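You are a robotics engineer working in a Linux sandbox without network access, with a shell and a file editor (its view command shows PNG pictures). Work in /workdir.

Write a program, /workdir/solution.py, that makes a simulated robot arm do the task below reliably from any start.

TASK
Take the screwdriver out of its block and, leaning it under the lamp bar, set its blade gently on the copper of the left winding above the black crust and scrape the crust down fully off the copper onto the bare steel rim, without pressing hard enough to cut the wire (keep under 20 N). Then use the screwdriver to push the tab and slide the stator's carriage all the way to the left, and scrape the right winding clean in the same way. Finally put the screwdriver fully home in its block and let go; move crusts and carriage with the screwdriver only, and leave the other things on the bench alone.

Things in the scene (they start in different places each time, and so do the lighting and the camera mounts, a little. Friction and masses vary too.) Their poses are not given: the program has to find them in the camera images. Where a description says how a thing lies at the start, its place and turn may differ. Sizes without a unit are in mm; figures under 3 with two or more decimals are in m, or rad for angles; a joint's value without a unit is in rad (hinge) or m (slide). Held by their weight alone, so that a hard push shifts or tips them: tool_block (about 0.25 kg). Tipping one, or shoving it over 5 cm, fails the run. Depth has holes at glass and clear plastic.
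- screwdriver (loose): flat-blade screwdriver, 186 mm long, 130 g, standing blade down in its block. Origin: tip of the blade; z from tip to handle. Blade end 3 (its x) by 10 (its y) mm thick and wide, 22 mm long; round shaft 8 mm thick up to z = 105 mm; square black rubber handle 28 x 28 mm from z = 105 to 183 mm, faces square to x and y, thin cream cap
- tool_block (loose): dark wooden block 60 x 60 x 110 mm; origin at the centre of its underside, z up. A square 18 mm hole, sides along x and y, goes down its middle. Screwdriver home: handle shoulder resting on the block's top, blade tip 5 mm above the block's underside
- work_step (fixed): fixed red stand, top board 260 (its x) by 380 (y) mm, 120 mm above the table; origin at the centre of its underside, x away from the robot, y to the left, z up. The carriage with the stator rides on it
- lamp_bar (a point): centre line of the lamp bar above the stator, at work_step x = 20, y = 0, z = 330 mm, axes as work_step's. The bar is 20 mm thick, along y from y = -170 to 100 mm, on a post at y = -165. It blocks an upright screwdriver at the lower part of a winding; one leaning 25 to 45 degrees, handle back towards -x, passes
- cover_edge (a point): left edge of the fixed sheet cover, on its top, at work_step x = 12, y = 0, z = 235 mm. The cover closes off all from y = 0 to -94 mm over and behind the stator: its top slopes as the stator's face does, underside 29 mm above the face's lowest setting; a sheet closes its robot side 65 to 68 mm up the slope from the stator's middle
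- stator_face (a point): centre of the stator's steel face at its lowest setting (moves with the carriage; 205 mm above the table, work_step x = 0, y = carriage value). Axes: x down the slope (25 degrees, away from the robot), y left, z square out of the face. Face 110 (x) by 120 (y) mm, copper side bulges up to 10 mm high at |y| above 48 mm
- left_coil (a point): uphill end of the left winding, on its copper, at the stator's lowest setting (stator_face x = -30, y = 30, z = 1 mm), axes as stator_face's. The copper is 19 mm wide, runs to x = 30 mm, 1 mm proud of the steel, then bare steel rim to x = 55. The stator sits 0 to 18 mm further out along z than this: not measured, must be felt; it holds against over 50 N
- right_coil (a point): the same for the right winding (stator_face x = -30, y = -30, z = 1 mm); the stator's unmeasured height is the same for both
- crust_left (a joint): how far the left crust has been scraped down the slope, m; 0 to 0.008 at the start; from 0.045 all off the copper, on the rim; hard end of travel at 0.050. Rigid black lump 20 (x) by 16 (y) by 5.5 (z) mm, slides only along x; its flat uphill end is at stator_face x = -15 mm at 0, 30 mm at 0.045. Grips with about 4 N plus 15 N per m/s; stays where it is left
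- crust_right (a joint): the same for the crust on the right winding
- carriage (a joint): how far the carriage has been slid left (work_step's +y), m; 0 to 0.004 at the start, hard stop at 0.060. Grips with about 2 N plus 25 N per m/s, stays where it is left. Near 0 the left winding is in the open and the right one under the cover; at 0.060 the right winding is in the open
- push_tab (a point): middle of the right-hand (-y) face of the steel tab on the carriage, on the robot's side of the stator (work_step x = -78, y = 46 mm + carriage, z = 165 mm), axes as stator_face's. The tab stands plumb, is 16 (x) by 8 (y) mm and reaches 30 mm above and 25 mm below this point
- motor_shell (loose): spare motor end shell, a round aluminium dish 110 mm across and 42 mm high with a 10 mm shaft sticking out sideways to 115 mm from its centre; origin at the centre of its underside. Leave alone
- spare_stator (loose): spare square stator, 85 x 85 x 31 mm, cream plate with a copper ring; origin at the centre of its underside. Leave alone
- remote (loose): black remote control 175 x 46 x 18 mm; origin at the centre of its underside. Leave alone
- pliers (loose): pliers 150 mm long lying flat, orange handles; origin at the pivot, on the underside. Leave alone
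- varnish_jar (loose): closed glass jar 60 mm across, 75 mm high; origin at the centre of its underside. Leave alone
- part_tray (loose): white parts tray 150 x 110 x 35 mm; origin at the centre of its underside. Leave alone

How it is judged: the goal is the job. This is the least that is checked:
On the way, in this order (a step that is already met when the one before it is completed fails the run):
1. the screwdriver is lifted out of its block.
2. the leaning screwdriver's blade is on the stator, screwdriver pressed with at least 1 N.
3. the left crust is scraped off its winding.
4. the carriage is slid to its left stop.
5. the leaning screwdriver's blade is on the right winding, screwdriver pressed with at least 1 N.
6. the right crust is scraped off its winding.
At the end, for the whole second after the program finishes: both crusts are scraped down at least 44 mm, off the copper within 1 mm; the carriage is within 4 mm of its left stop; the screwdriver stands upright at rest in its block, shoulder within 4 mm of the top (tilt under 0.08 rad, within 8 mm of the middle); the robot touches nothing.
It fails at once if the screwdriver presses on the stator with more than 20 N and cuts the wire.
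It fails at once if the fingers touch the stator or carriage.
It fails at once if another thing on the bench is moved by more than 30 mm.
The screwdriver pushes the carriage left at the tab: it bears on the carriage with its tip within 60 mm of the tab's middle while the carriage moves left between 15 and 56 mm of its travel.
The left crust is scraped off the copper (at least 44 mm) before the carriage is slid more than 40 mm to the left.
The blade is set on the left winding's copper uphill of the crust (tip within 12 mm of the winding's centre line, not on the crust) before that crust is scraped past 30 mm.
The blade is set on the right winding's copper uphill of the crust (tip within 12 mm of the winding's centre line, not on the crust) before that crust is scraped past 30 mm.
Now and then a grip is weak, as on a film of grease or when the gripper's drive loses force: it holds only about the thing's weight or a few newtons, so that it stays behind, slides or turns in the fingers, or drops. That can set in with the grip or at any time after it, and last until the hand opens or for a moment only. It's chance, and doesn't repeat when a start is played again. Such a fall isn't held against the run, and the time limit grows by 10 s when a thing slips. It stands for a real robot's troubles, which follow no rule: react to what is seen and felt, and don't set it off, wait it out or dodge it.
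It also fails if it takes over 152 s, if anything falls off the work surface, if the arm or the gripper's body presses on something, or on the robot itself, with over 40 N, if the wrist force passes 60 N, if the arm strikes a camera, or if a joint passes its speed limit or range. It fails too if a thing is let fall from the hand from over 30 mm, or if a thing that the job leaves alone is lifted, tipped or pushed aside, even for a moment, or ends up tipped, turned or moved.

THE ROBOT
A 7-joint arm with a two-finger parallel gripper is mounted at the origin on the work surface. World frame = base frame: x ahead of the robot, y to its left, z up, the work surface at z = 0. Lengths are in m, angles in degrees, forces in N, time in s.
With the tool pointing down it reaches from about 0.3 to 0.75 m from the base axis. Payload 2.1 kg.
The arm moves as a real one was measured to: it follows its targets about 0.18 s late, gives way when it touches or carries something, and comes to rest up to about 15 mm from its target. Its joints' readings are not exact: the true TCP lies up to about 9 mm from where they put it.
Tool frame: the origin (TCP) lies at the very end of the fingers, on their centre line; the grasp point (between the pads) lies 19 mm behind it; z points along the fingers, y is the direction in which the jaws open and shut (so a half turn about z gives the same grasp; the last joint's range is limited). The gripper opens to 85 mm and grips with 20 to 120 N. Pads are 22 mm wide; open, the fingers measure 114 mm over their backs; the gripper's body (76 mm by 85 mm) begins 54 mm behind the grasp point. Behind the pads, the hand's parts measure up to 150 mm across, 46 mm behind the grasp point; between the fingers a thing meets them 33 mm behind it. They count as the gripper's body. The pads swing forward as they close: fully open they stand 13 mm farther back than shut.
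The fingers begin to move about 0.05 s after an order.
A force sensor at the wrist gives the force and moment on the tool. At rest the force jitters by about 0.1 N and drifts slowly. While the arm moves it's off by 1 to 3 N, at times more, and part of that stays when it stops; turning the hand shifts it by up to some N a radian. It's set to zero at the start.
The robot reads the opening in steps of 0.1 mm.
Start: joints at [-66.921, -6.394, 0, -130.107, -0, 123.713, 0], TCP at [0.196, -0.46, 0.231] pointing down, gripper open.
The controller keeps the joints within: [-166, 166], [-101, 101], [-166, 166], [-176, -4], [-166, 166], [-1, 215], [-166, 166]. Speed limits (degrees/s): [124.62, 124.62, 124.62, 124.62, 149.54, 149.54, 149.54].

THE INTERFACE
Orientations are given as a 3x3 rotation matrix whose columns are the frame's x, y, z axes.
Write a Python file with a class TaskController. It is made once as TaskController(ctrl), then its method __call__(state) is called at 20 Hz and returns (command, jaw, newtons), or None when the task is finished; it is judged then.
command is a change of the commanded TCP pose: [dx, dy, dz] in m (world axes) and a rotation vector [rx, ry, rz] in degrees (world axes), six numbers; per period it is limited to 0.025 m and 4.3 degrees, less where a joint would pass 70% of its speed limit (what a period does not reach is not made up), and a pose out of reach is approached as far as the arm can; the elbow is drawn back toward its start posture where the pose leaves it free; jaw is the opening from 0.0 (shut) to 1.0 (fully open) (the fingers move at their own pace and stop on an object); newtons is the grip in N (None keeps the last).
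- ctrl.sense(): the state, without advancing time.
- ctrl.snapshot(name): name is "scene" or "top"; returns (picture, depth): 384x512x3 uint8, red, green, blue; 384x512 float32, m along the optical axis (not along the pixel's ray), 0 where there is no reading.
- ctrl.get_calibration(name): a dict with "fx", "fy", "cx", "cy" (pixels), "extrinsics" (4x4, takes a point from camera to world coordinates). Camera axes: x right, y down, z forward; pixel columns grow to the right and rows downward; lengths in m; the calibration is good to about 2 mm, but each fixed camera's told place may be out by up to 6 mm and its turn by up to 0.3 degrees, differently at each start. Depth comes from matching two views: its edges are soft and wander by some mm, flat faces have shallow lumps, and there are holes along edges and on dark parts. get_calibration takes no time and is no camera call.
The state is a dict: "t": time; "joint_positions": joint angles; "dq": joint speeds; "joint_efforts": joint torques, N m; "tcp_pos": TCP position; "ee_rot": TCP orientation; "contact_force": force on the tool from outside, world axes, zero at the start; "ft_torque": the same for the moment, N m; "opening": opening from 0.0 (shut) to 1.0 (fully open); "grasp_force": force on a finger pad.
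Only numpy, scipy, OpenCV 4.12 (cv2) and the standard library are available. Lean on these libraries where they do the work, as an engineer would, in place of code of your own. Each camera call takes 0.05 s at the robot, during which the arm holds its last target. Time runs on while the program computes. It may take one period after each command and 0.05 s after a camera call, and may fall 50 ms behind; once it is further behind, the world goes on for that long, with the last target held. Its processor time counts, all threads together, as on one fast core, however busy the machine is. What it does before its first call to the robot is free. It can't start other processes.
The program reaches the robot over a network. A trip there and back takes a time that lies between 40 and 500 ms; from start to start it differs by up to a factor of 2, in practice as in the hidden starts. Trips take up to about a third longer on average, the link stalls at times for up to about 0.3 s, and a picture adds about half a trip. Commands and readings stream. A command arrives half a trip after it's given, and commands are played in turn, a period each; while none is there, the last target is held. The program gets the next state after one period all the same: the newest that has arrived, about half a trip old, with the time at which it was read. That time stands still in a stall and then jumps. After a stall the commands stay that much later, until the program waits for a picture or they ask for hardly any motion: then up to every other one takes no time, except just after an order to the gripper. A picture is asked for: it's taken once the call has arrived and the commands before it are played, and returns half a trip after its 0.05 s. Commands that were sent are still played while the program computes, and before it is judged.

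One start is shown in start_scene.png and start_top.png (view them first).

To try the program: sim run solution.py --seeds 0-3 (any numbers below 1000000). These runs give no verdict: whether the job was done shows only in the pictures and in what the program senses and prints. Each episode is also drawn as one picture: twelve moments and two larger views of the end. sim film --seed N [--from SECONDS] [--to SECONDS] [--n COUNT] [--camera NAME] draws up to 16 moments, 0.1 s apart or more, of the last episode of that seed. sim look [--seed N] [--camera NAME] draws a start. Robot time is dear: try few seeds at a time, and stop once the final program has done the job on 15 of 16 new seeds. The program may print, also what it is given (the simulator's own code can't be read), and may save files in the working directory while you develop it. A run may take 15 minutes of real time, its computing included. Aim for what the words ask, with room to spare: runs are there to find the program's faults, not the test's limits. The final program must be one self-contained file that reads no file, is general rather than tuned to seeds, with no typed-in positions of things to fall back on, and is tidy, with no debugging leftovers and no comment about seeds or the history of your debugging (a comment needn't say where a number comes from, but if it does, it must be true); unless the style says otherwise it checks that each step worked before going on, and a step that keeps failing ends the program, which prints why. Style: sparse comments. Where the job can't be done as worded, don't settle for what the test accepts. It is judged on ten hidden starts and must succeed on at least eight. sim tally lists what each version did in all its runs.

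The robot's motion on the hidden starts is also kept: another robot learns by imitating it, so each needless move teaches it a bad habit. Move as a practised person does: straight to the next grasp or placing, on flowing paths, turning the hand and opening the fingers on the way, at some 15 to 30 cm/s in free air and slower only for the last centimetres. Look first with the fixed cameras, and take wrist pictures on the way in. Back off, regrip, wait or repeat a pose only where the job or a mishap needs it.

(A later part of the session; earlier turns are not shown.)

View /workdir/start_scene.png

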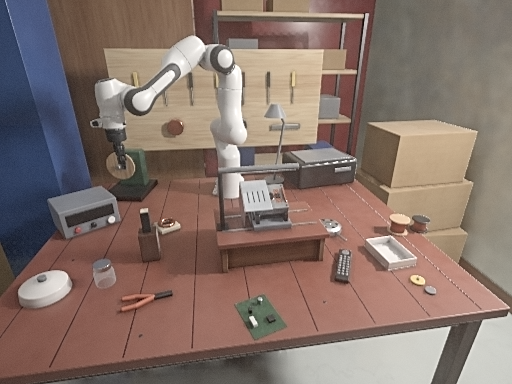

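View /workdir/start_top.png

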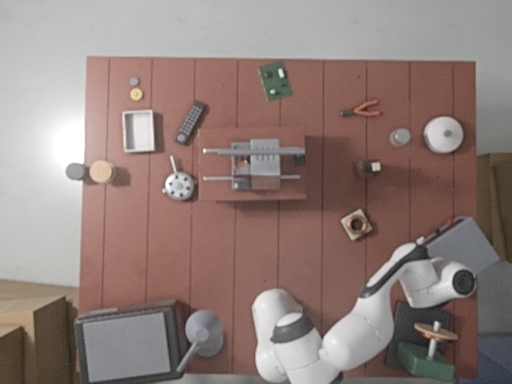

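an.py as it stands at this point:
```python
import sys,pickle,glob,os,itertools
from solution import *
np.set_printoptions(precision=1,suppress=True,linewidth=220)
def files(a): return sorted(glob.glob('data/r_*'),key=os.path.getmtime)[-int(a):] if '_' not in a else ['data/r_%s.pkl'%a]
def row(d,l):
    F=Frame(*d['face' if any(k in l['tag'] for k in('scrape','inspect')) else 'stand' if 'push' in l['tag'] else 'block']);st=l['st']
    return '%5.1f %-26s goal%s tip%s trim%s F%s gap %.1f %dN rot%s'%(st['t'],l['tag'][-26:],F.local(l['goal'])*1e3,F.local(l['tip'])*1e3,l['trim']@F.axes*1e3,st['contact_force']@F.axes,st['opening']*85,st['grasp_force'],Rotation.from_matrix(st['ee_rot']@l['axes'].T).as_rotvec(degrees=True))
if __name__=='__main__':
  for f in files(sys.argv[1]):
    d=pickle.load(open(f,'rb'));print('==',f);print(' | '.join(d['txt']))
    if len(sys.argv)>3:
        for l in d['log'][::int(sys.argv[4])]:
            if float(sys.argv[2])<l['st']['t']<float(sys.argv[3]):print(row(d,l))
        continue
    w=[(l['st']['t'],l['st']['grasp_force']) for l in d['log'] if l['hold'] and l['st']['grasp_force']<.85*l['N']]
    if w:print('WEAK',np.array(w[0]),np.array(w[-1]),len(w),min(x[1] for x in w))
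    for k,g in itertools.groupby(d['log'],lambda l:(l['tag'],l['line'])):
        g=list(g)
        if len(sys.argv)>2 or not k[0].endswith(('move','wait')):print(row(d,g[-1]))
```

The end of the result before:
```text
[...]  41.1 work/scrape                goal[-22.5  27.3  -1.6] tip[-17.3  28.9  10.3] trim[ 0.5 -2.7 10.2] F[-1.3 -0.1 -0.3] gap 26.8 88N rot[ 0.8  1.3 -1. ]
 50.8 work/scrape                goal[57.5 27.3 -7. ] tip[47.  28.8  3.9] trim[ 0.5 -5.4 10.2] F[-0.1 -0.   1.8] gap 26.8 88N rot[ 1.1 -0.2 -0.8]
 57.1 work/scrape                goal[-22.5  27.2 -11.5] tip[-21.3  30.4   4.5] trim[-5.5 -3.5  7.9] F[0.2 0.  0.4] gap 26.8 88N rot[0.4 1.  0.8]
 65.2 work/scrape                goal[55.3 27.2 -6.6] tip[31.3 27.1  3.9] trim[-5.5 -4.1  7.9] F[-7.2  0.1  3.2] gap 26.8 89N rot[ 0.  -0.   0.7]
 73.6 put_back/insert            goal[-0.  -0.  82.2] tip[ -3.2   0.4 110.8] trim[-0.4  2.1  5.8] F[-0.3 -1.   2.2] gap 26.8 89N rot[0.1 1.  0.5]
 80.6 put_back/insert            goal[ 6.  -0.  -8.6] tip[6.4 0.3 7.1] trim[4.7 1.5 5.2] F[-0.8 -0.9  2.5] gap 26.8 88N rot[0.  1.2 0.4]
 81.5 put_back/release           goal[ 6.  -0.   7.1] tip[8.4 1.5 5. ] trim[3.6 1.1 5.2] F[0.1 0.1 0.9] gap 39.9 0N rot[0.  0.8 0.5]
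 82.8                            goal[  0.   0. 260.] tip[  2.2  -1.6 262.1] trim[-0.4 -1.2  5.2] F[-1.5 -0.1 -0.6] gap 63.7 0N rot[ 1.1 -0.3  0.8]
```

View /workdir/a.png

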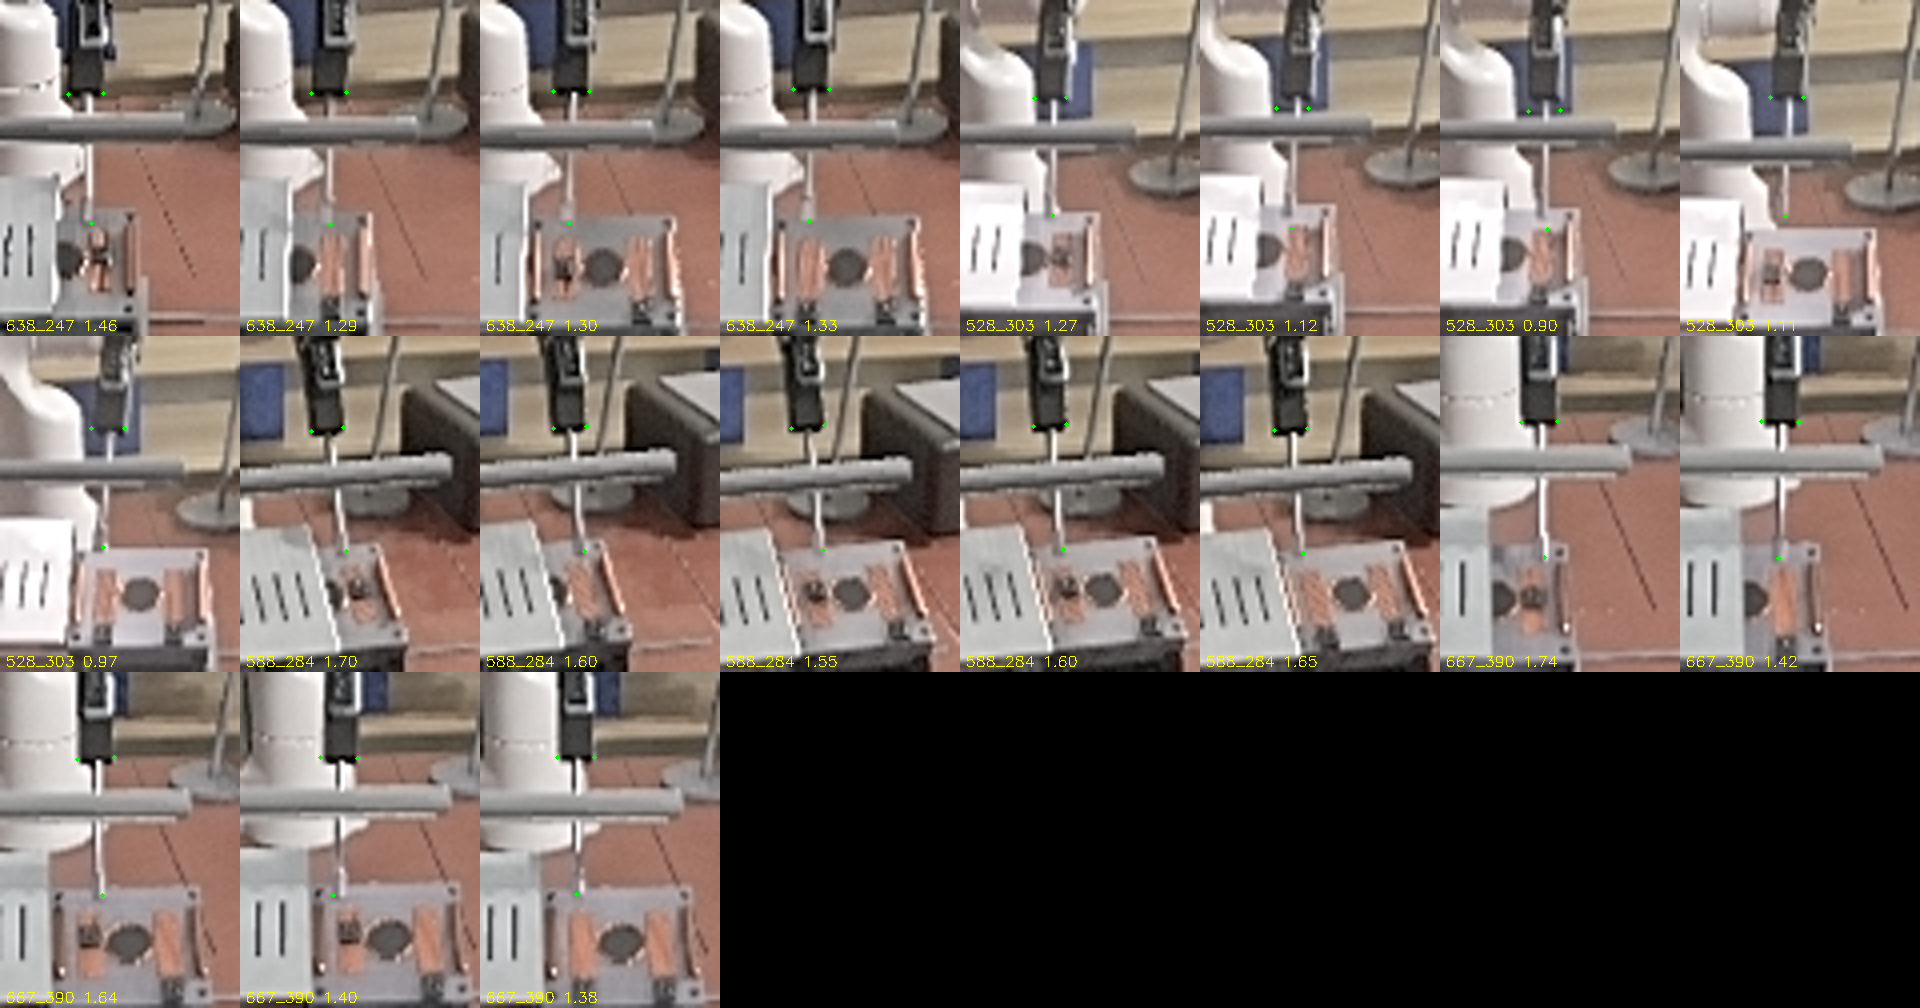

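```bash
cd /workdir; python3 an.py 588_284 33 41 5|cut -c1-170; python3 an.py 667_390 8.5 13 5|cut -c1-170;python3 an.py 667_390 70 83 6|cut -c1-170; cat > jm.py <<'E'
from an import *
A=[0,0,0,.0825,-.0825,0,.088];D=[.333,0,.316,0,.384,0,0];AL=[0,-90,90,90,-90,90,90]
def fk(q,L):
    R=np.eye(3);p=np.zeros(3);Z=[];P=[]
    for a,d,al,t in zip(A,D,AL,q):
        p=p+R[:,0]*a;R=R@rot('x',al)@rot('z',t);p=p+R[:,2]*d;Z.append(R[:,2]);P.append(p)
    e=p+R[:,2]*L
    return e,R,np.vstack([np.cross(Z,e-np.array(P)).T,np.array(Z).T])
if __name__=='__main__':
  d=pickle.load(open('data/r_588_284.pkl','rb'))
  st=d['log'][0]['st'];e,R,J=fk(st['joint_positions'],0);print((st['tcp_pos']-e)@R*1e3,R.T@st['ee_rot']);L=((st['tcp_pos']-e)@R)[2]
  lg=d['log']
  for i in range(30,len(lg),7):
    l=lg[i];st=l['st']
    if not(13<st['t']<18 or 36<st['t']<41 or 52<st['t']<58):continue
    m=lg[i-18]
    if m['st']['t']<st['t']-1.3: m=[x for x in lg[i-18:i+1] if x['st']['t']>st['t']-1.0][0]
    e,R,J=fk(st['joint_positions'],L+.14)
    err=np.r_[m['goal']+m['trim']-l['tip'],Rotation.from_matrix(m['axes']@st['ee_rot'].T).as_rotvec()]
    print(round(st['t'],1),st['joint_positions'],np.degrees(np.linalg.pinv(J)@err)*10)
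E
python3 jm.py
```

```text
== data/r_588_284.pkl
1.6 stator [0.8 0. ] | 1.6 cap [ 400.  -288.7  -15. ] q=88 | 1.6 cap [ 401.8 -284.2  -15. ] q=90 | 4.6 wrist [ 4.3  4.1 -0. ] | 13.6 wrist [-3.3 -5.5 -2.4] | 13.6 grip [ 
 33.0 work/push_tab              goal[-76.  128.8 166. ] tip[-77.5 104.8 163.6] trim[7.9 1.3 7.2] F[-0.7 -4.5 -1.5] gap 26.8 88N rot[-0.6  0.8  0.3]
 33.2 work/push_tab/move         goal[-76.  130.2 166.1] tip[-76.9 105.  163.6] trim[7.9 1.3 7.6] F[-0.7 -5.3 -1.3] gap 26.8 88N rot[-0.8  0.7  0.2]
 33.5 work/push_tab/move         goal[-77.6 116.6 170.4] tip[-76.5 105.2 163.6] trim[7.9 1.3 8. ] F[-0.7 -6.4 -1. ] gap 26.8 88N rot[-1.1  0.8  0.2]
 33.8 work/push_tab/move         goal[-82.1  93.4 197.5] tip[-76.4 105.3 163.6] trim[8.  1.3 8.3] F[-0.3 -7.2 -1.5] gap 26.8 88N rot[-1.4  1.6  0.1]
 33.9 work/push_tab/move         goal[-86.4  82.5 235. ] tip[-76.4 105.4 163.6] trim[8.1 1.3 8.6] F[-0.6 -7.4 -1.6] gap 26.8 88N rot[-1.6  2.9  0. ]
 34.2 work/push_tab/move         goal[-85.5  74.5 272.8] tip[-76.3 104.5 163.7] trim[7.9 1.3 9.6] F[-0.4 -4.3 -2.1] gap 26.8 88N rot[-1.6  5.1 -0.2]
 34.5 work/push_tab/move         goal[-59.3  57.3 285. ] tip[-71.2 100.9 172.8] trim[ 7.3  1.3 10.6] F[-1.5  0.6 -2.8] gap 26.8 88N rot[-1.1 10.  -0.8]
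 34.8 work/push_tab/move         goal[-28.5  42.  272.8] tip[-72.6  84.6 218.7] trim[ 7.3  1.3 10.6] F[-0.3 -0.7 -2. ] gap 26.8 88N rot[-0.8 13.4 -1.5]
 35.0 work/push_tab/move         goal[ -6.   31.9 259.1] tip[-75.4  78.8 260.5] trim[ 7.3  1.3 10.6] F[ 0.1  1.5 -2.1] gap 26.8 88N rot[-0.6 15.  -1.4]
 35.2 work/push_tab/move         goal[ -1.8  30.  256.2] tip[-68.6  74.1 284.5] trim[ 7.3  1.3 10.6] F[-0.7 -0.4 -1.8] gap 26.8 88N rot[ 0.2 13.2 -1.2]
 35.5 work/inspect/wait          goal[-24.  30.  32.] tip[-67.   56.3  46.5] trim[ 2.1  1.3 12.7] F[-0.1  0.2 -1. ] gap 26.8 88N rot[ 0.6  7.9 -1.3]
 36.6 work/scrape                goal[-22.3  28.4  27.5] tip[-22.1  35.2  35.8] trim[ 2.1  1.3 12.7] F[ 0.5  0.1 -1.4] gap 26.8 88N rot[ 0.8  1.6 -1.1]
 36.9 work/scrape                goal[-21.9  27.4  22.5] tip[-22.1  35.2  35.8] trim[ 2.1  1.3 12.7] F[ 0.8  0.1 -1.4] gap 26.8 88N rot[ 0.8  1.6 -1.1]
 37.2 work/scrape                goal[-21.8  27.1  17.5] tip[-22.1  35.2  35.8] trim[ 1.4 -0.2 11.3] F[ 0.8  0.3 -1.5] gap 26.8 88N rot[ 0.8  1.6 -1.1]
 37.4 work/scrape                goal[-21.8  27.   12.7] tip[-21.4  33.7  34.3] trim[ 1.  -1.  10.6] F[ 0.9 -0.4 -0.9] gap 26.8 88N rot[ 0.8  1.6 -1.1]
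 37.6 work/scrape                goal[-21.8  27.    9.1] tip[-20.5  32.   30.8] trim[ 0.6 -0.9 11.2] F[ 0.8 -0.2 -1.3] gap 26.8 88N rot[ 0.7  1.6 -1.1]
 37.9 work/scrape                goal[-21.8  27.    6.3] tip[-18.8  29.7  22.2] trim[ 0.4 -0.9 11.6] F[ 1.   0.1 -1.4] gap 26.8 88N rot[ 0.6  1.7 -1.1]
 38.2 work/scrape                goal[-21.8  27.    4. ] tip[-17.7  28.4  15.8] trim[ 0.4 -1.2 11.6] F[ 0.8 -0.2 -1. ] gap 26.8 88N rot[ 0.5  1.7 -1. ]
 38.4 work/scrape                goal[-21.8  27.    1.8] tip[-17.2  28.2  12.4] trim[ 0.4 -1.5 11.6] F[ 0.7  0.4 -1.5] gap 26.8 88N rot[ 0.4  1.8 -1. ]
 38.7 work/scrape                goal[-21.8  27.   -0.5] tip[-16.8  27.9   9.7] trim[ 0.4 -1.7 11.6] F[ 0.9 -0.1 -1.1] gap 26.8 88N rot[ 0.3  1.8 -1. ]
 38.9 work/scrape                goal[-21.8  27.   -2.7] tip[-16.2  27.5   8.6] trim[ 0.4 -1.6 11.6] F[ 0.3 -0.1 -1.2] gap 26.8 88N rot[ 0.3  1.7 -1. ]
 39.2 work/scrape                goal[-21.8  27.   -5. ] tip[-15.4  27.1   8.4] trim[ 0.4 -1.5 11.6] F[ 0.4 -0.  -0.2] gap 26.8 88N rot[ 0.2  1.4 -1. ]
 39.4 work/scrape                goal[-21.8  27.   -7.2] tip[-14.9  26.9   8.3] trim[ 0.4 -1.3 11.6] F[0.5 0.3 0. ] gap 26.8 88N rot[ 0.2  1.3 -0.9]
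 39.7 work/scrape/wait           goal[-21.8  27.   -8.1] tip[-14.7  26.8   8.2] trim[ 0.4 -1.3 11.6] F[-0.   0.1  0.8] gap 26.8 88N rot[ 0.2  1.  -0.9]
 39.9 work/scrape                goal[-19.9  27.   -8.1] tip[-14.4  26.8   8. ] trim[ 0.4 -1.3 11.6] F[ 0.2 -0.1  0.8] gap 26.8 88N rot[ 0.1  0.8 -0.9]
 40.2 work/scrape                goal[-17.6  27.   -8.1] tip[-14.2  26.8   7.9] trim[ 0.4 -1.4 11.6] F[ 0.1 -0.4  1.2] gap 26.8 89N rot[ 0.1  0.6 -0.9]
 40.4 work/scrape                goal[-15.3  27.   -8.1] tip[-14.1  26.8   7.8] trim[ 0.4 -1.4 11.6] F[ 0.4 -0.   1.3] gap 26.8 89N rot[ 0.1  0.5 -0.8]
 40.7 work/scrape                goal[-13.   27.   -8.1] tip[-13.9  26.6   7.9] trim[ 0.4 -1.3 11.6] F[ 0.  -0.   1.4] gap 26.8 89N rot[ 0.1  0.4 -0.8]
 40.9 work/scrape                goal[-10.6  27.   -8.5] tip[-13.7  26.4   7.9] trim[ 0.4 -1.1 11.6] F[0.2 0.1 1. ] gap 26.8 89N rot[ 0.   0.3 -0.8]
== data/r_667_390.pkl
1.5 stator [1. 0.] | 1.5 cap [346.3 391.  -21.2] q=100 | 1.5 cap [353.  390.3 -21.2] q=102 | 7.0 wrist [-0.7 -3.6 -0. ] | 16.0 wrist [-0.3  4.9 -0.6] | 16.0 grip [  2.4 1
  8.7 take                       goal[ -0.  -0. 146.] tip[  0.6  -0.5 162.4] trim[ 0.4 -0.2 -0.2] F[ 1.7 -0.1 -0.1] gap 63.7 0N rot[0.3 1.  0.4]
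  9.0 take/close                 goal[ -0.  -0. 146.] tip[ -0.    0.  149.2] trim[ 0.4 -0.2 -0.2] F[ 0.3 -0.2 -0.2] gap 63.7 0N rot[0.3 1.2 0.4]
  9.2 take/close                 goal[ -0.  -0. 146.] tip[  0.2   0.3 147.5] trim[ 0.4 -0.3 -0.3] F[0.3 0.1 0.3] gap 63.7 0N rot[0.2 1.  0.5]
  9.5 take/close                 goal[ -0.  -0. 146.] tip[  0.9   0.2 146.4] trim[ 0.2 -0.3 -0.4] F[ 0.1 -0.2  0.1] gap 63.7 0N rot[-0.   0.9  0.5]
  9.7 take/close                 goal[ -0.  -0. 146.] tip[  1.5   0.1 145.6] trim[-0.2 -0.3 -0.3] F[0.5 0.2 0.1] gap 49.4 0N rot[-0.2  0.7  0.5]
 10.0 take/close                 goal[ -0.  -0. 146.] tip[  1.6   0.4 145.5] trim[-0.5 -0.4 -0.1] F[-0.4 -0.3  3. ] gap 26.8 88N rot[-0.2  0.6  0.6]
 10.2 work/move                  goal[0.  0.7 6.2] tip[ 0.9 -0.   5. ] trim[0.8 0.3 3.9] F[-0.6 -0.6  3.2] gap 26.8 88N rot[-0.4  0.4  0.6]
 10.4 work/move                  goal[ 0.   0.6 16.5] tip[ 1.2 -0.1  5. ] trim[0.1 0.4 2.6] F[-0.7 -0.3  3.2] gap 26.8 88N rot[-0.4  0.2  0.7]
 10.6 work/move                  goal[ 0.   0.4 38.4] tip[ 1.5 -0.2  5. ] trim[-0.6  0.5  1.9] F[-0.9 -0.3  3. ] gap 26.8 88N rot[-0.3  0.1  0.7]
 11.0 work/move                  goal[-0.   0.2 63.9] tip[ 2.8 -0.5  5.2] trim[-1.4  0.5  1.3] F[ 0.1  0.6 -0.1] gap 26.8 88N rot[-0.4 -0.1  0.8]
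 11.2 work/move                  goal[-0.   0.1 92.8] tip[ 4.3 -1.1  5.2] trim[-2.4  0.8  1. ] F[ 0.3  0.2 -1.3] gap 26.8 88N rot[-0.4 -0.2  0.6]
 11.5 work/move                  goal[ -0.    0.  125.7] tip[ 6.  -0.4 17.5] trim[-2.7  0.9  1.5] F[-0.1  0.5 -1.7] gap 26.8 88N rot[-0.3 -0.6  0.3]
 11.7 work/move                  goal[  1.6  -1.4 163.1] tip[ 6.  -0.2 36.7] trim[-2.7  0.9  1.5] F[ 0.9 -0.6 -0.6] gap 26.8 88N rot[-0.3 -0.7  0. ]
 12.0 work/move                  goal[ 16.7 -15.5 199.8] tip[ 5.7 -0.3 67.8] trim[-2.7  0.9  1.5] F[-0.3 -0.1 -0.9] gap 26.8 88N rot[-0.2  0.2 -1. ]
 12.2 work/move                  goal[ 44.4 -41.4 227.4] tip[  5.3  -0.2 101.7] trim[-2.7  0.9  1.5] F[ 0.8  0.3 -0.2] gap 26.8 88N rot[ 0.1  2.  -2.6]
 12.4 work/move                  goal[ 78.9 -73.4 246.7] tip[  5.7  -0.3 129.9] trim[-2.7  0.9  1.5] F[-0.1  0.1 -1.3] gap 26.8 88N rot[ 0.6  4.3 -4.5]
 12.7 work/move                  goal[ 117.1 -109.   260.3] tip[ 11.1  -5.1 171.7] trim[-2.7  0.9  1.5] F[ 0.3  1.4 -1.1] gap 26.8 88N rot[ 1.2  6.4 -6.5]
 13.0 work/move                  goal[ 158.1 -147.1  269.9] tip[ 27.5 -22.1 207.6] trim[-2.7  0.9  1.5] F[-1.7 -0.2 -1.7] gap 26.8 88N rot[ 2.2  8.5 -7.6]
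== data/r_667_390.pkl
1.5 stator [1. 0.] | 1.5 cap [346.3 391.  -21.2] q=100 | 1.5 cap [353.  390.3 -21.2] q=102 | 7.0 wrist [-0.7 -3.6 -0. ] | 16.0 wrist [-0.3  4.9 -0.6] | 16.0 grip [  2.4 1
 70.1 put_back/move              goal[ 61.7 -57.4 236.8] tip[ 202.1 -195.3  277.7] trim[-4.1  0.2  6.6] F[-1.8 -1.1 -0.5] gap 26.8 88N rot[ -3.5 -10.    8. ]
 70.4 put_back/move              goal[ 17.7 -16.5 196.8] tip[ 152.9 -152.1  269.7] trim[-4.1  0.2  6.6] F[-1.2  0.4 -0.6] gap 26.8 88N rot[ -3.4 -10.1   7.8]
 70.6 put_back/move              goal[  0.3  -0.3 144. ] tip[ 111.6 -111.9  258.2] trim[-4.1  0.2  6.6] F[ 0.9 -1.2  0.1] gap 26.8 88N rot[-2.8 -8.6  6.5]
 70.9 put_back/insert/wait       goal[ -0.  -0. 135.] tip[ 63.9 -67.  237. ] trim[-4.1  0.2  6.6] F[ 1.7  1.2 -0.5] gap 26.8 88N rot[-1.9 -5.4  4.2]
 71.2 put_back/insert            goal[ -0.   -0.  133.9] tip[ 21.5 -32.3 201.7] trim[-4.1  0.2  6.6] F[-1.7  0.7 -1.4] gap 26.8 88N rot[-1.6 -2.1  2.3]
 71.6 put_back/insert            goal[ -0.   -0.  127.3] tip[ -1.7  -3.8 146.2] trim[-4.1  0.2  6.6] F[-0.5 -0.1 -3.4] gap 26.8 88N rot[-0.6  0.6  1. ]
 71.9 put_back/insert            goal[ -0.   -0.  120.7] tip[ -2.2  -2.6 138.4] trim[-3.5  1.   7. ] F[ 0.4 -0.1 -0.9] gap 26.8 88N rot[-0.5  0.9  0.8]
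 72.2 put_back/insert            goal[ -0.   -0.  114.1] tip[ -2.2  -1.8 137.3] trim[-2.9  1.5  5.8] F[ 0.3  0.2 -1.2] gap 26.8 88N rot[-0.4  0.8  0.8]
 72.5 put_back/insert            goal[ -0.   -0.  107.5] tip[ -2.4  -2.6 131.9] trim[-2.4  1.9  5.8] F[ 0.  -0.4 -1.1] gap 26.8 88N rot[-0.3  0.7  0.7]
 72.8 put_back/insert            goal[ -0.   -0.  100.9] tip[ -2.5  -2.  126.5] trim[-2.1  2.1  5.8] F[ 0.3 -0.7 -1.1] gap 26.8 88N rot[-0.2  0.7  0.7]
 73.1 put_back/insert            goal[-0.  -0.  94.3] tip[ -2.9  -1.2 119.4] trim[-1.7  2.2  5.8] F[ 0.2 -0.2 -0.8] gap 26.8 88N rot[-0.1  0.9  0.6]
 73.4 put_back/insert            goal[-0.  -0.  87.7] tip[ -3.3  -0.5 113.4] trim[-1.   2.2  5.8] F[-0.3 -0.2 -1.1] gap 26.8 88N rot[0.  1.  0.6]
 73.7 put_back/insert/move       goal[ 0.  -0.  82.2] tip[ -3.1   0.6 110.8] trim[-0.3  2.   5.8] F[-0.3 -0.9  2.7] gap 26.8 89N rot[0.2 1.  0.5]
 74.0 put_back/insert/move       goal[ 0.1 -0.  91.1] tip[ -2.8   1.5 110.5] trim[0.1 1.6 5.8] F[-0.9 -1.8  6.9] gap 26.8 89N rot[0.3 0.9 0.5]
 74.2 put_back/insert/move       goal[  1.5  -0.  116.9] tip[ -2.5   2.4 110.3] trim[0.4 1.  5.8] F[-1.4 -2.6 10.5] gap 26.8 90N rot[0.4 0.8 0.4]
 74.6 put_back/insert/move       goal[  5.8   0.  128. ] tip[ -2.3   3.6 110.2] trim[0.8 0.2 5.8] F[-2.2 -2.6 12.1] gap 26.8 90N rot[0.5 0.6 0.4]
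 74.9 put_back/insert/wait       goal[  6.  -0. 128.] tip[ -2.    3.9 111.1] trim[ 1.5 -0.7  4.3] F[ 0.2 -0.7  1.8] gap 26.8 88N rot[0.5 0.5 0.4]
 75.2 put_back/insert            goal[  6.   -0.  123.6] tip[ -1.4   4.  114. ] trim[ 1.5 -0.7  4.3] F[ 0.3 -0.  -2.3] gap 26.8 88N rot[0.5 0.6 0.4]
 75.5 put_back/insert            goal[  6.  -0. 117.] tip[  3.2   3.7 123.9] trim[ 1.6 -1.5  5.1] F[-0.2  0.3 -1.4] gap 26.8 88N rot[ 0.5  0.4 -0.1]
 75.8 put_back/insert            goal[  6.   -0.  110.4] tip[  4.8   2.9 124.3] trim[ 1.6 -2.2  5.2] F[ 0.   0.2 -1.4] gap 26.8 88N rot[ 0.5  0.4 -0.2]
 76.0 put_back/insert            goal[  6.   -0.  103.8] tip[  5.3   2.7 124.3] trim[ 1.9 -2.7  5.2] F[ 0.  -0.2 -1.4] gap 26.8 88N rot[ 0.5  0.4 -0.3]
 76.3 put_back/insert            goal[ 6.  -0.  97.2] tip[  5.7   1.3 123.2] trim[ 1.9 -2.7  5.2] F[ 0.5 -0.6 -1.4] gap 26.8 88N rot[ 0.4  0.5 -0.4]
 76.6 put_back/insert            goal[ 6.  -0.  90.6] tip[  4.   -2.3 118.7] trim[ 2.4 -1.5  5.2] F[ 0.2  0.1 -1.1] gap 26.8 88N rot[ 0.1  0.9 -0.4]
 77.0 put_back/insert            goal[ 6. -0. 84.] tip[  3.3  -3.4 110. ] trim[ 3.  -0.4  5.2] F[ 0.2 -0.2 -1.6] gap 26.8 88N rot[ 0.1  1.1 -0.5]
 77.3 put_back/insert            goal[ 6.  -0.  77.4] tip[  3.2  -3.4 103.4] trim[3.7 0.1 5.2] F[ 0.4 -0.  -1.2] gap 26.8 88N rot[ 0.1  1.2 -0.4]
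 77.6 put_back/insert            goal[ 6.  -0.  69.7] tip[ 3.8 -2.5 96.9] trim[3.9 0.1 5.2] F[ 0.5  0.  -1. ] gap 26.8 88N rot[ 0.2  1.1 -0.2]
 77.8 put_back/insert            goal[ 6.  -0.  52.9] tip[ 4.3 -1.9 91.4] trim[4.  0.1 5.2] F[ 0.6 -0.2 -1.4] gap 26.8 88N rot[ 0.1  1.2 -0.1]
 78.1 put_back/insert            goal[ 6.  -0.  35.4] tip[ 5.  -1.8 85.5] trim[4.1 0.5 5.2] F[ 0.1 -0.4 -1.5] gap 26.8 88N rot[ 0.1  1.2 -0. ]
 78.4 put_back/insert            goal[ 6.  -0.  17.7] tip[ 5.5 -1.7 77.4] trim[4.1 1.  5.2] F[-0.3  0.2 -0.7] gap 26.8 88N rot[0.1 1.2 0.1]
 78.8 put_back/insert            goal[ 6.  -0.   9.9] tip[ 6.2 -1.6 58.6] trim[4.1 1.3 5.2] F[ 0.4 -0.5 -0.9] gap 26.8 88N rot[0.2 1.2 0.4]
 79.1 put_back/insert            goal[ 6.  -0.   6.4] tip[ 5.5 -1.3 39.7] trim[4.1 1.3 5.2] F[ 0.5  0.1 -0.6] gap 26.8 88N rot[0.1 1.3 0.5]
 79.4 put_back/insert            goal[ 6.  -0.   3.4] tip[ 4.9 -1.1 24.5] trim[4.5 1.5 5.2] F[ 0.1  0.3 -1.1] gap 26.8 88N rot[0.1 1.4 0.5]
 79.7 put_back/insert            goal[ 6.  -0.   0.4] tip[ 4.7 -0.8 14.9] trim[4.9 1.7 5.2] F[-0.7 -0.6 -1.3] gap 26.8 88N rot[0.1 1.4 0.5]
 80.0 put_back/insert            goal[ 6.  -0.  -2.6] tip[ 5.1 -0.5 12.3] trim[5.  1.7 5.2] F[-0.4 -0.2 -0.7] gap 26.8 88N rot[0.1 1.3 0.5]
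 80.3 put_back/insert            goal[ 6.  -0.  -5.6] tip[ 5.6 -0.1  9.5] trim[4.9 1.7 5.2] F[-0.4 -0.2 -1.3] gap 26.8 88N rot[0.  1.2 0.5]
 80.6 put_back/insert            goal[ 6.  -0.  -8.6] tip[6.4 0.3 7.1] trim[4.7 1.5 5.2] F[-0.8 -0.9  2.5] gap 26.8 88N rot[0.  1.2 0.4]
 80.8 put_back/release/move      goal[ 6.  -0.  -1.9] tip[6.9 0.4 7. ] trim[4.4 1.5 5.2] F[-1.2 -2.   5.7] gap 26.8 89N rot[-0.   1.1  0.5]
 81.2 put_back/release/move      goal[ 6.  -0.   7.1] tip[7.7 0.5 7. ] trim[4.1 1.4 5.2] F[-1.7 -2.8  8.9] gap 26.8 89N rot[-0.1  0.9  0.5]
 81.5 put_back/release           goal[ 6.  -0.   7.1] tip[8.4 1.5 5. ] trim[3.6 1.1 5.2] F[0.1 0.1 0.9] gap 39.9 0N rot[0.  0.8 0.5]
 81.7 put_back/release/move      goal[  5.3   0.3 160.1] tip[ 11.    1.9 139.8] trim[2.  0.6 4.9] F[0.2 0.2 0.1] gap 63.7 0N rot[0.2 0.7 0.4]
 82.1 put_back/release/move      goal[  2.1   0.1 219.6] tip[ 11.5   3.5 144.5] trim[ 0.8 -0.1  5. ] F[-0.2 -0.6  0.1] gap 63.7 0N rot[ 1.2 -0.   0.4]
 82.4 put_back/release/move      goal[  0.1   0.  258.2] tip[ 11.5   4.  145.7] trim[-0.1 -1.   5.2] F[ 0.2 -0.1  0.1] gap 63.7 0N rot[ 1.7 -0.4  0.5]
 82.7 put_back/release/wait      goal[  0.   0. 260.] tip[  9.4   2.4 157.9] trim[-0.4 -1.2  5.2] F[-1.1 -0.9 -1.8] gap 63.7 0N rot[ 1.4 -0.3  0.7]
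[ -0.   -0.  280.4] [[ 1.  0.  0.]
 [-0.  1. -0.]
 [-0.  0.  1.]]
13.9 [  -6.8  -34.4   15.9 -147.5   11.7  146.3   87.9] [-1.8 -3.   4.8 -6.9  1.2 18.8  7.5]
14.2 [  -6.8  -34.4   15.9 -147.5   11.7  146.3   87.9] [-1.8 -3.   4.8 -6.9  1.2 18.8  7.5]
14.6 [  -6.4  -34.2   15.5 -147.7   11.   146.9   88.5] [-0.7 -4.7  2.7 -5.1  2.2 13.5  6.1]
14.9 [  -4.9  -33.2   14.4 -148.5    9.5  148.4   89.7] [-0.6 -5.5  2.7 -5.1  2.2 13.9  6.3]
15.2 [  -3.9  -32.9   13.6 -148.8    8.3  149.    90.7] [-0.7 -4.5  3.  -6.1  2.1 15.5  6.6]
15.7 [  -2.7  -32.4   12.8 -149.2    7.   150.    92. ] [-0.9 -4.4  3.1 -6.3  1.7 15.9  6.6]
16.0 [  -1.7  -32.2   12.  -149.6    5.9  150.5   93. ] [-0.7 -4.7  3.  -6.3  1.8 15.   6.7]
16.3 [  -0.9  -32.2   11.3 -149.9    5.   150.9   93.7] [-0.4 -4.7  3.3 -8.6  2.  15.3  6.9]
16.7 [   0.   -32.2   10.5 -150.3    4.   151.6   94.5] [-0.4 -4.6  3.2 -9.7  1.9 13.2  7. ]
17.1 [   0.8  -32.2    9.8 -150.6    3.2  152.2   95.2] [ -0.2  -4.7   3.3 -11.2   2.   11.8   7.1]
17.4 [   1.4  -32.2    9.2 -151.     2.5  152.8   95.8] [ -0.1  -5.    3.3 -12.6   2.   10.    7.2]
17.8 [   1.9  -32.2    8.7 -151.2    1.9  153.1   96.2] [ -0.2  -4.9   3.2 -13.1   2.    9.    7.2]
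36.6 [  11.8  -29.9   -0.2 -143.6   -9.3  145.3  106.9] [ -2.   -7.9  -2.5  -8.8  -8.9  15.9 -10.5]
37.0 [  11.8  -29.9   -0.2 -143.6   -9.3  145.3  106.9] [ -2.2  -8.1  -3.  -10.4  -9.   17.4 -10.9]
37.4 [  11.7  -29.9   -0.2 -143.8   -9.3  145.6  106.8] [ -1.5  -8.1  -2.2  -8.3  -8.3  15.1 -10.1]
37.6 [  11.4  -29.9   -0.2 -144.5   -9.3  146.3  106.6] [-1.2 -9.5 -1.9 -9.5 -7.8 15.2 -9.5]
38.1 [  10.8  -29.9    0.  -146.1   -9.3  147.8  106.4] [ -0.1 -14.7  -2.2  -8.5  -6.1  10.7  -9.7]
38.4 [  10.5  -29.9    0.3 -146.9   -9.3  148.5  106.4] [  0.4 -18.5  -3.2 -12.8  -5.1  11.8 -10.2]
38.8 [  10.2  -29.9    0.7 -147.3   -9.3  148.9  106.4] [  1.2 -20.6  -3.9 -14.4  -3.9  11.6 -10.5]
39.1 [   9.8  -29.9    0.9 -147.7   -9.3  149.6  106.3] [  2.2 -21.8  -4.6 -15.8  -2.3   9.3 -10.9]
39.5 [   9.5  -30.     1.1 -148.1   -9.3  150.1  106.3] [  2.9 -22.   -5.3 -17.6  -1.3   8.4 -11.1]
39.8 [   9.3  -30.2    1.4 -148.5   -9.3  150.7  106.2] [  3.5 -21.2  -5.9 -18.6  -0.3   7.2 -11.3]
40.2 [   9.   -30.4    1.6 -148.9   -9.3  151.2  106.2] [  4.2 -20.6  -6.2 -19.6   0.6   6.  -11.2]
40.5 [   8.8  -30.5    1.8 -149.1   -9.3  151.5  106.2] [  4.8 -20.2  -6.6 -20.7   1.4   5.5 -11.2]
40.9 [   8.7  -30.5    1.9 -149.2   -9.3  151.7  106.2] [  4.9 -15.5  -7.1 -17.8   1.8   6.6 -11.6]
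53.0 [   6.7  -29.2    4.  -143.6   -8.1  147.   105.2] [ 11.9 -19.5 -10.  -14.3  10.6   2.4 -17.1]
53.5 [   6.7  -29.2    4.  -143.6   -8.1  147.   105.2] [ 11.9 -19.5 -10.  -14.3  10.6   2.4 -17.1]
53.7 [   6.7  -29.2    4.  -143.8   -8.1  147.   105.2] [ 11.9 -19.6 -10.  -11.9  10.6   2.4 -17. ]
54.1 [   6.7  -29.2    4.  -144.6   -8.1  147.2  105.2] [ 10.9 -19.7 -10.6 -12.6   9.6   9.8 -16.9]
54.4 [   6.7  -29.5    4.2 -146.2   -8.1  148.3  105.2] [  9.9 -23.6  -7.5 -15.8   8.5  10.8 -10.9]
54.9 [   6.7  -30.3    4.4 -147.6   -8.1  148.9  105.2] [  9.4 -22.8  -6.4 -15.3   8.6  10.7  -7.5]
55.1 [   6.7  -30.5    4.5 -148.1   -8.1  149.2  105.2] [  9.1 -23.2  -5.5 -16.2   8.5  10.9  -5.6]
55.5 [   6.7  -30.6    4.6 -148.6   -8.1  149.7  105.2] [  8.5 -23.2  -4.7 -15.8   8.3   9.7  -3.7]
55.9 [   6.7  -30.8    4.7 -149.    -8.1  150.1  105.2] [  8.1 -22.1  -3.6 -17.    7.9   9.4  -2. ]
56.2 [   6.7  -31.     4.7 -149.3   -8.1  150.5  105.2] [  7.7 -21.1  -2.6 -18.3   7.5   9.1  -0.6]
56.5 [   6.7  -31.2    4.7 -149.7   -8.1  150.9  105.2] [  7.3 -20.3  -2.  -20.    7.    9.3   0.4]
56.9 [   6.7  -31.4    4.7 -150.2   -8.1  151.5  105.2] [  6.9 -18.6  -1.5 -20.1   6.7   7.5   1. ]
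57.2 [   6.7  -31.6    4.7 -150.4   -8.1  151.8  105.2] [  6.5 -17.9  -1.  -21.6   6.3   7.7   1.8]
57.6 [   6.7  -31.6    4.7 -150.5   -8.1  151.9  105.2] [  5.9 -14.1  -0.9 -19.5   5.8   9.    1.9]
58.0 [   6.7  -31.6    4.7 -150.5   -8.1  152.   105.2] [  4.8  -7.4  -0.9 -16.4   5.   12.3   2. ]
```

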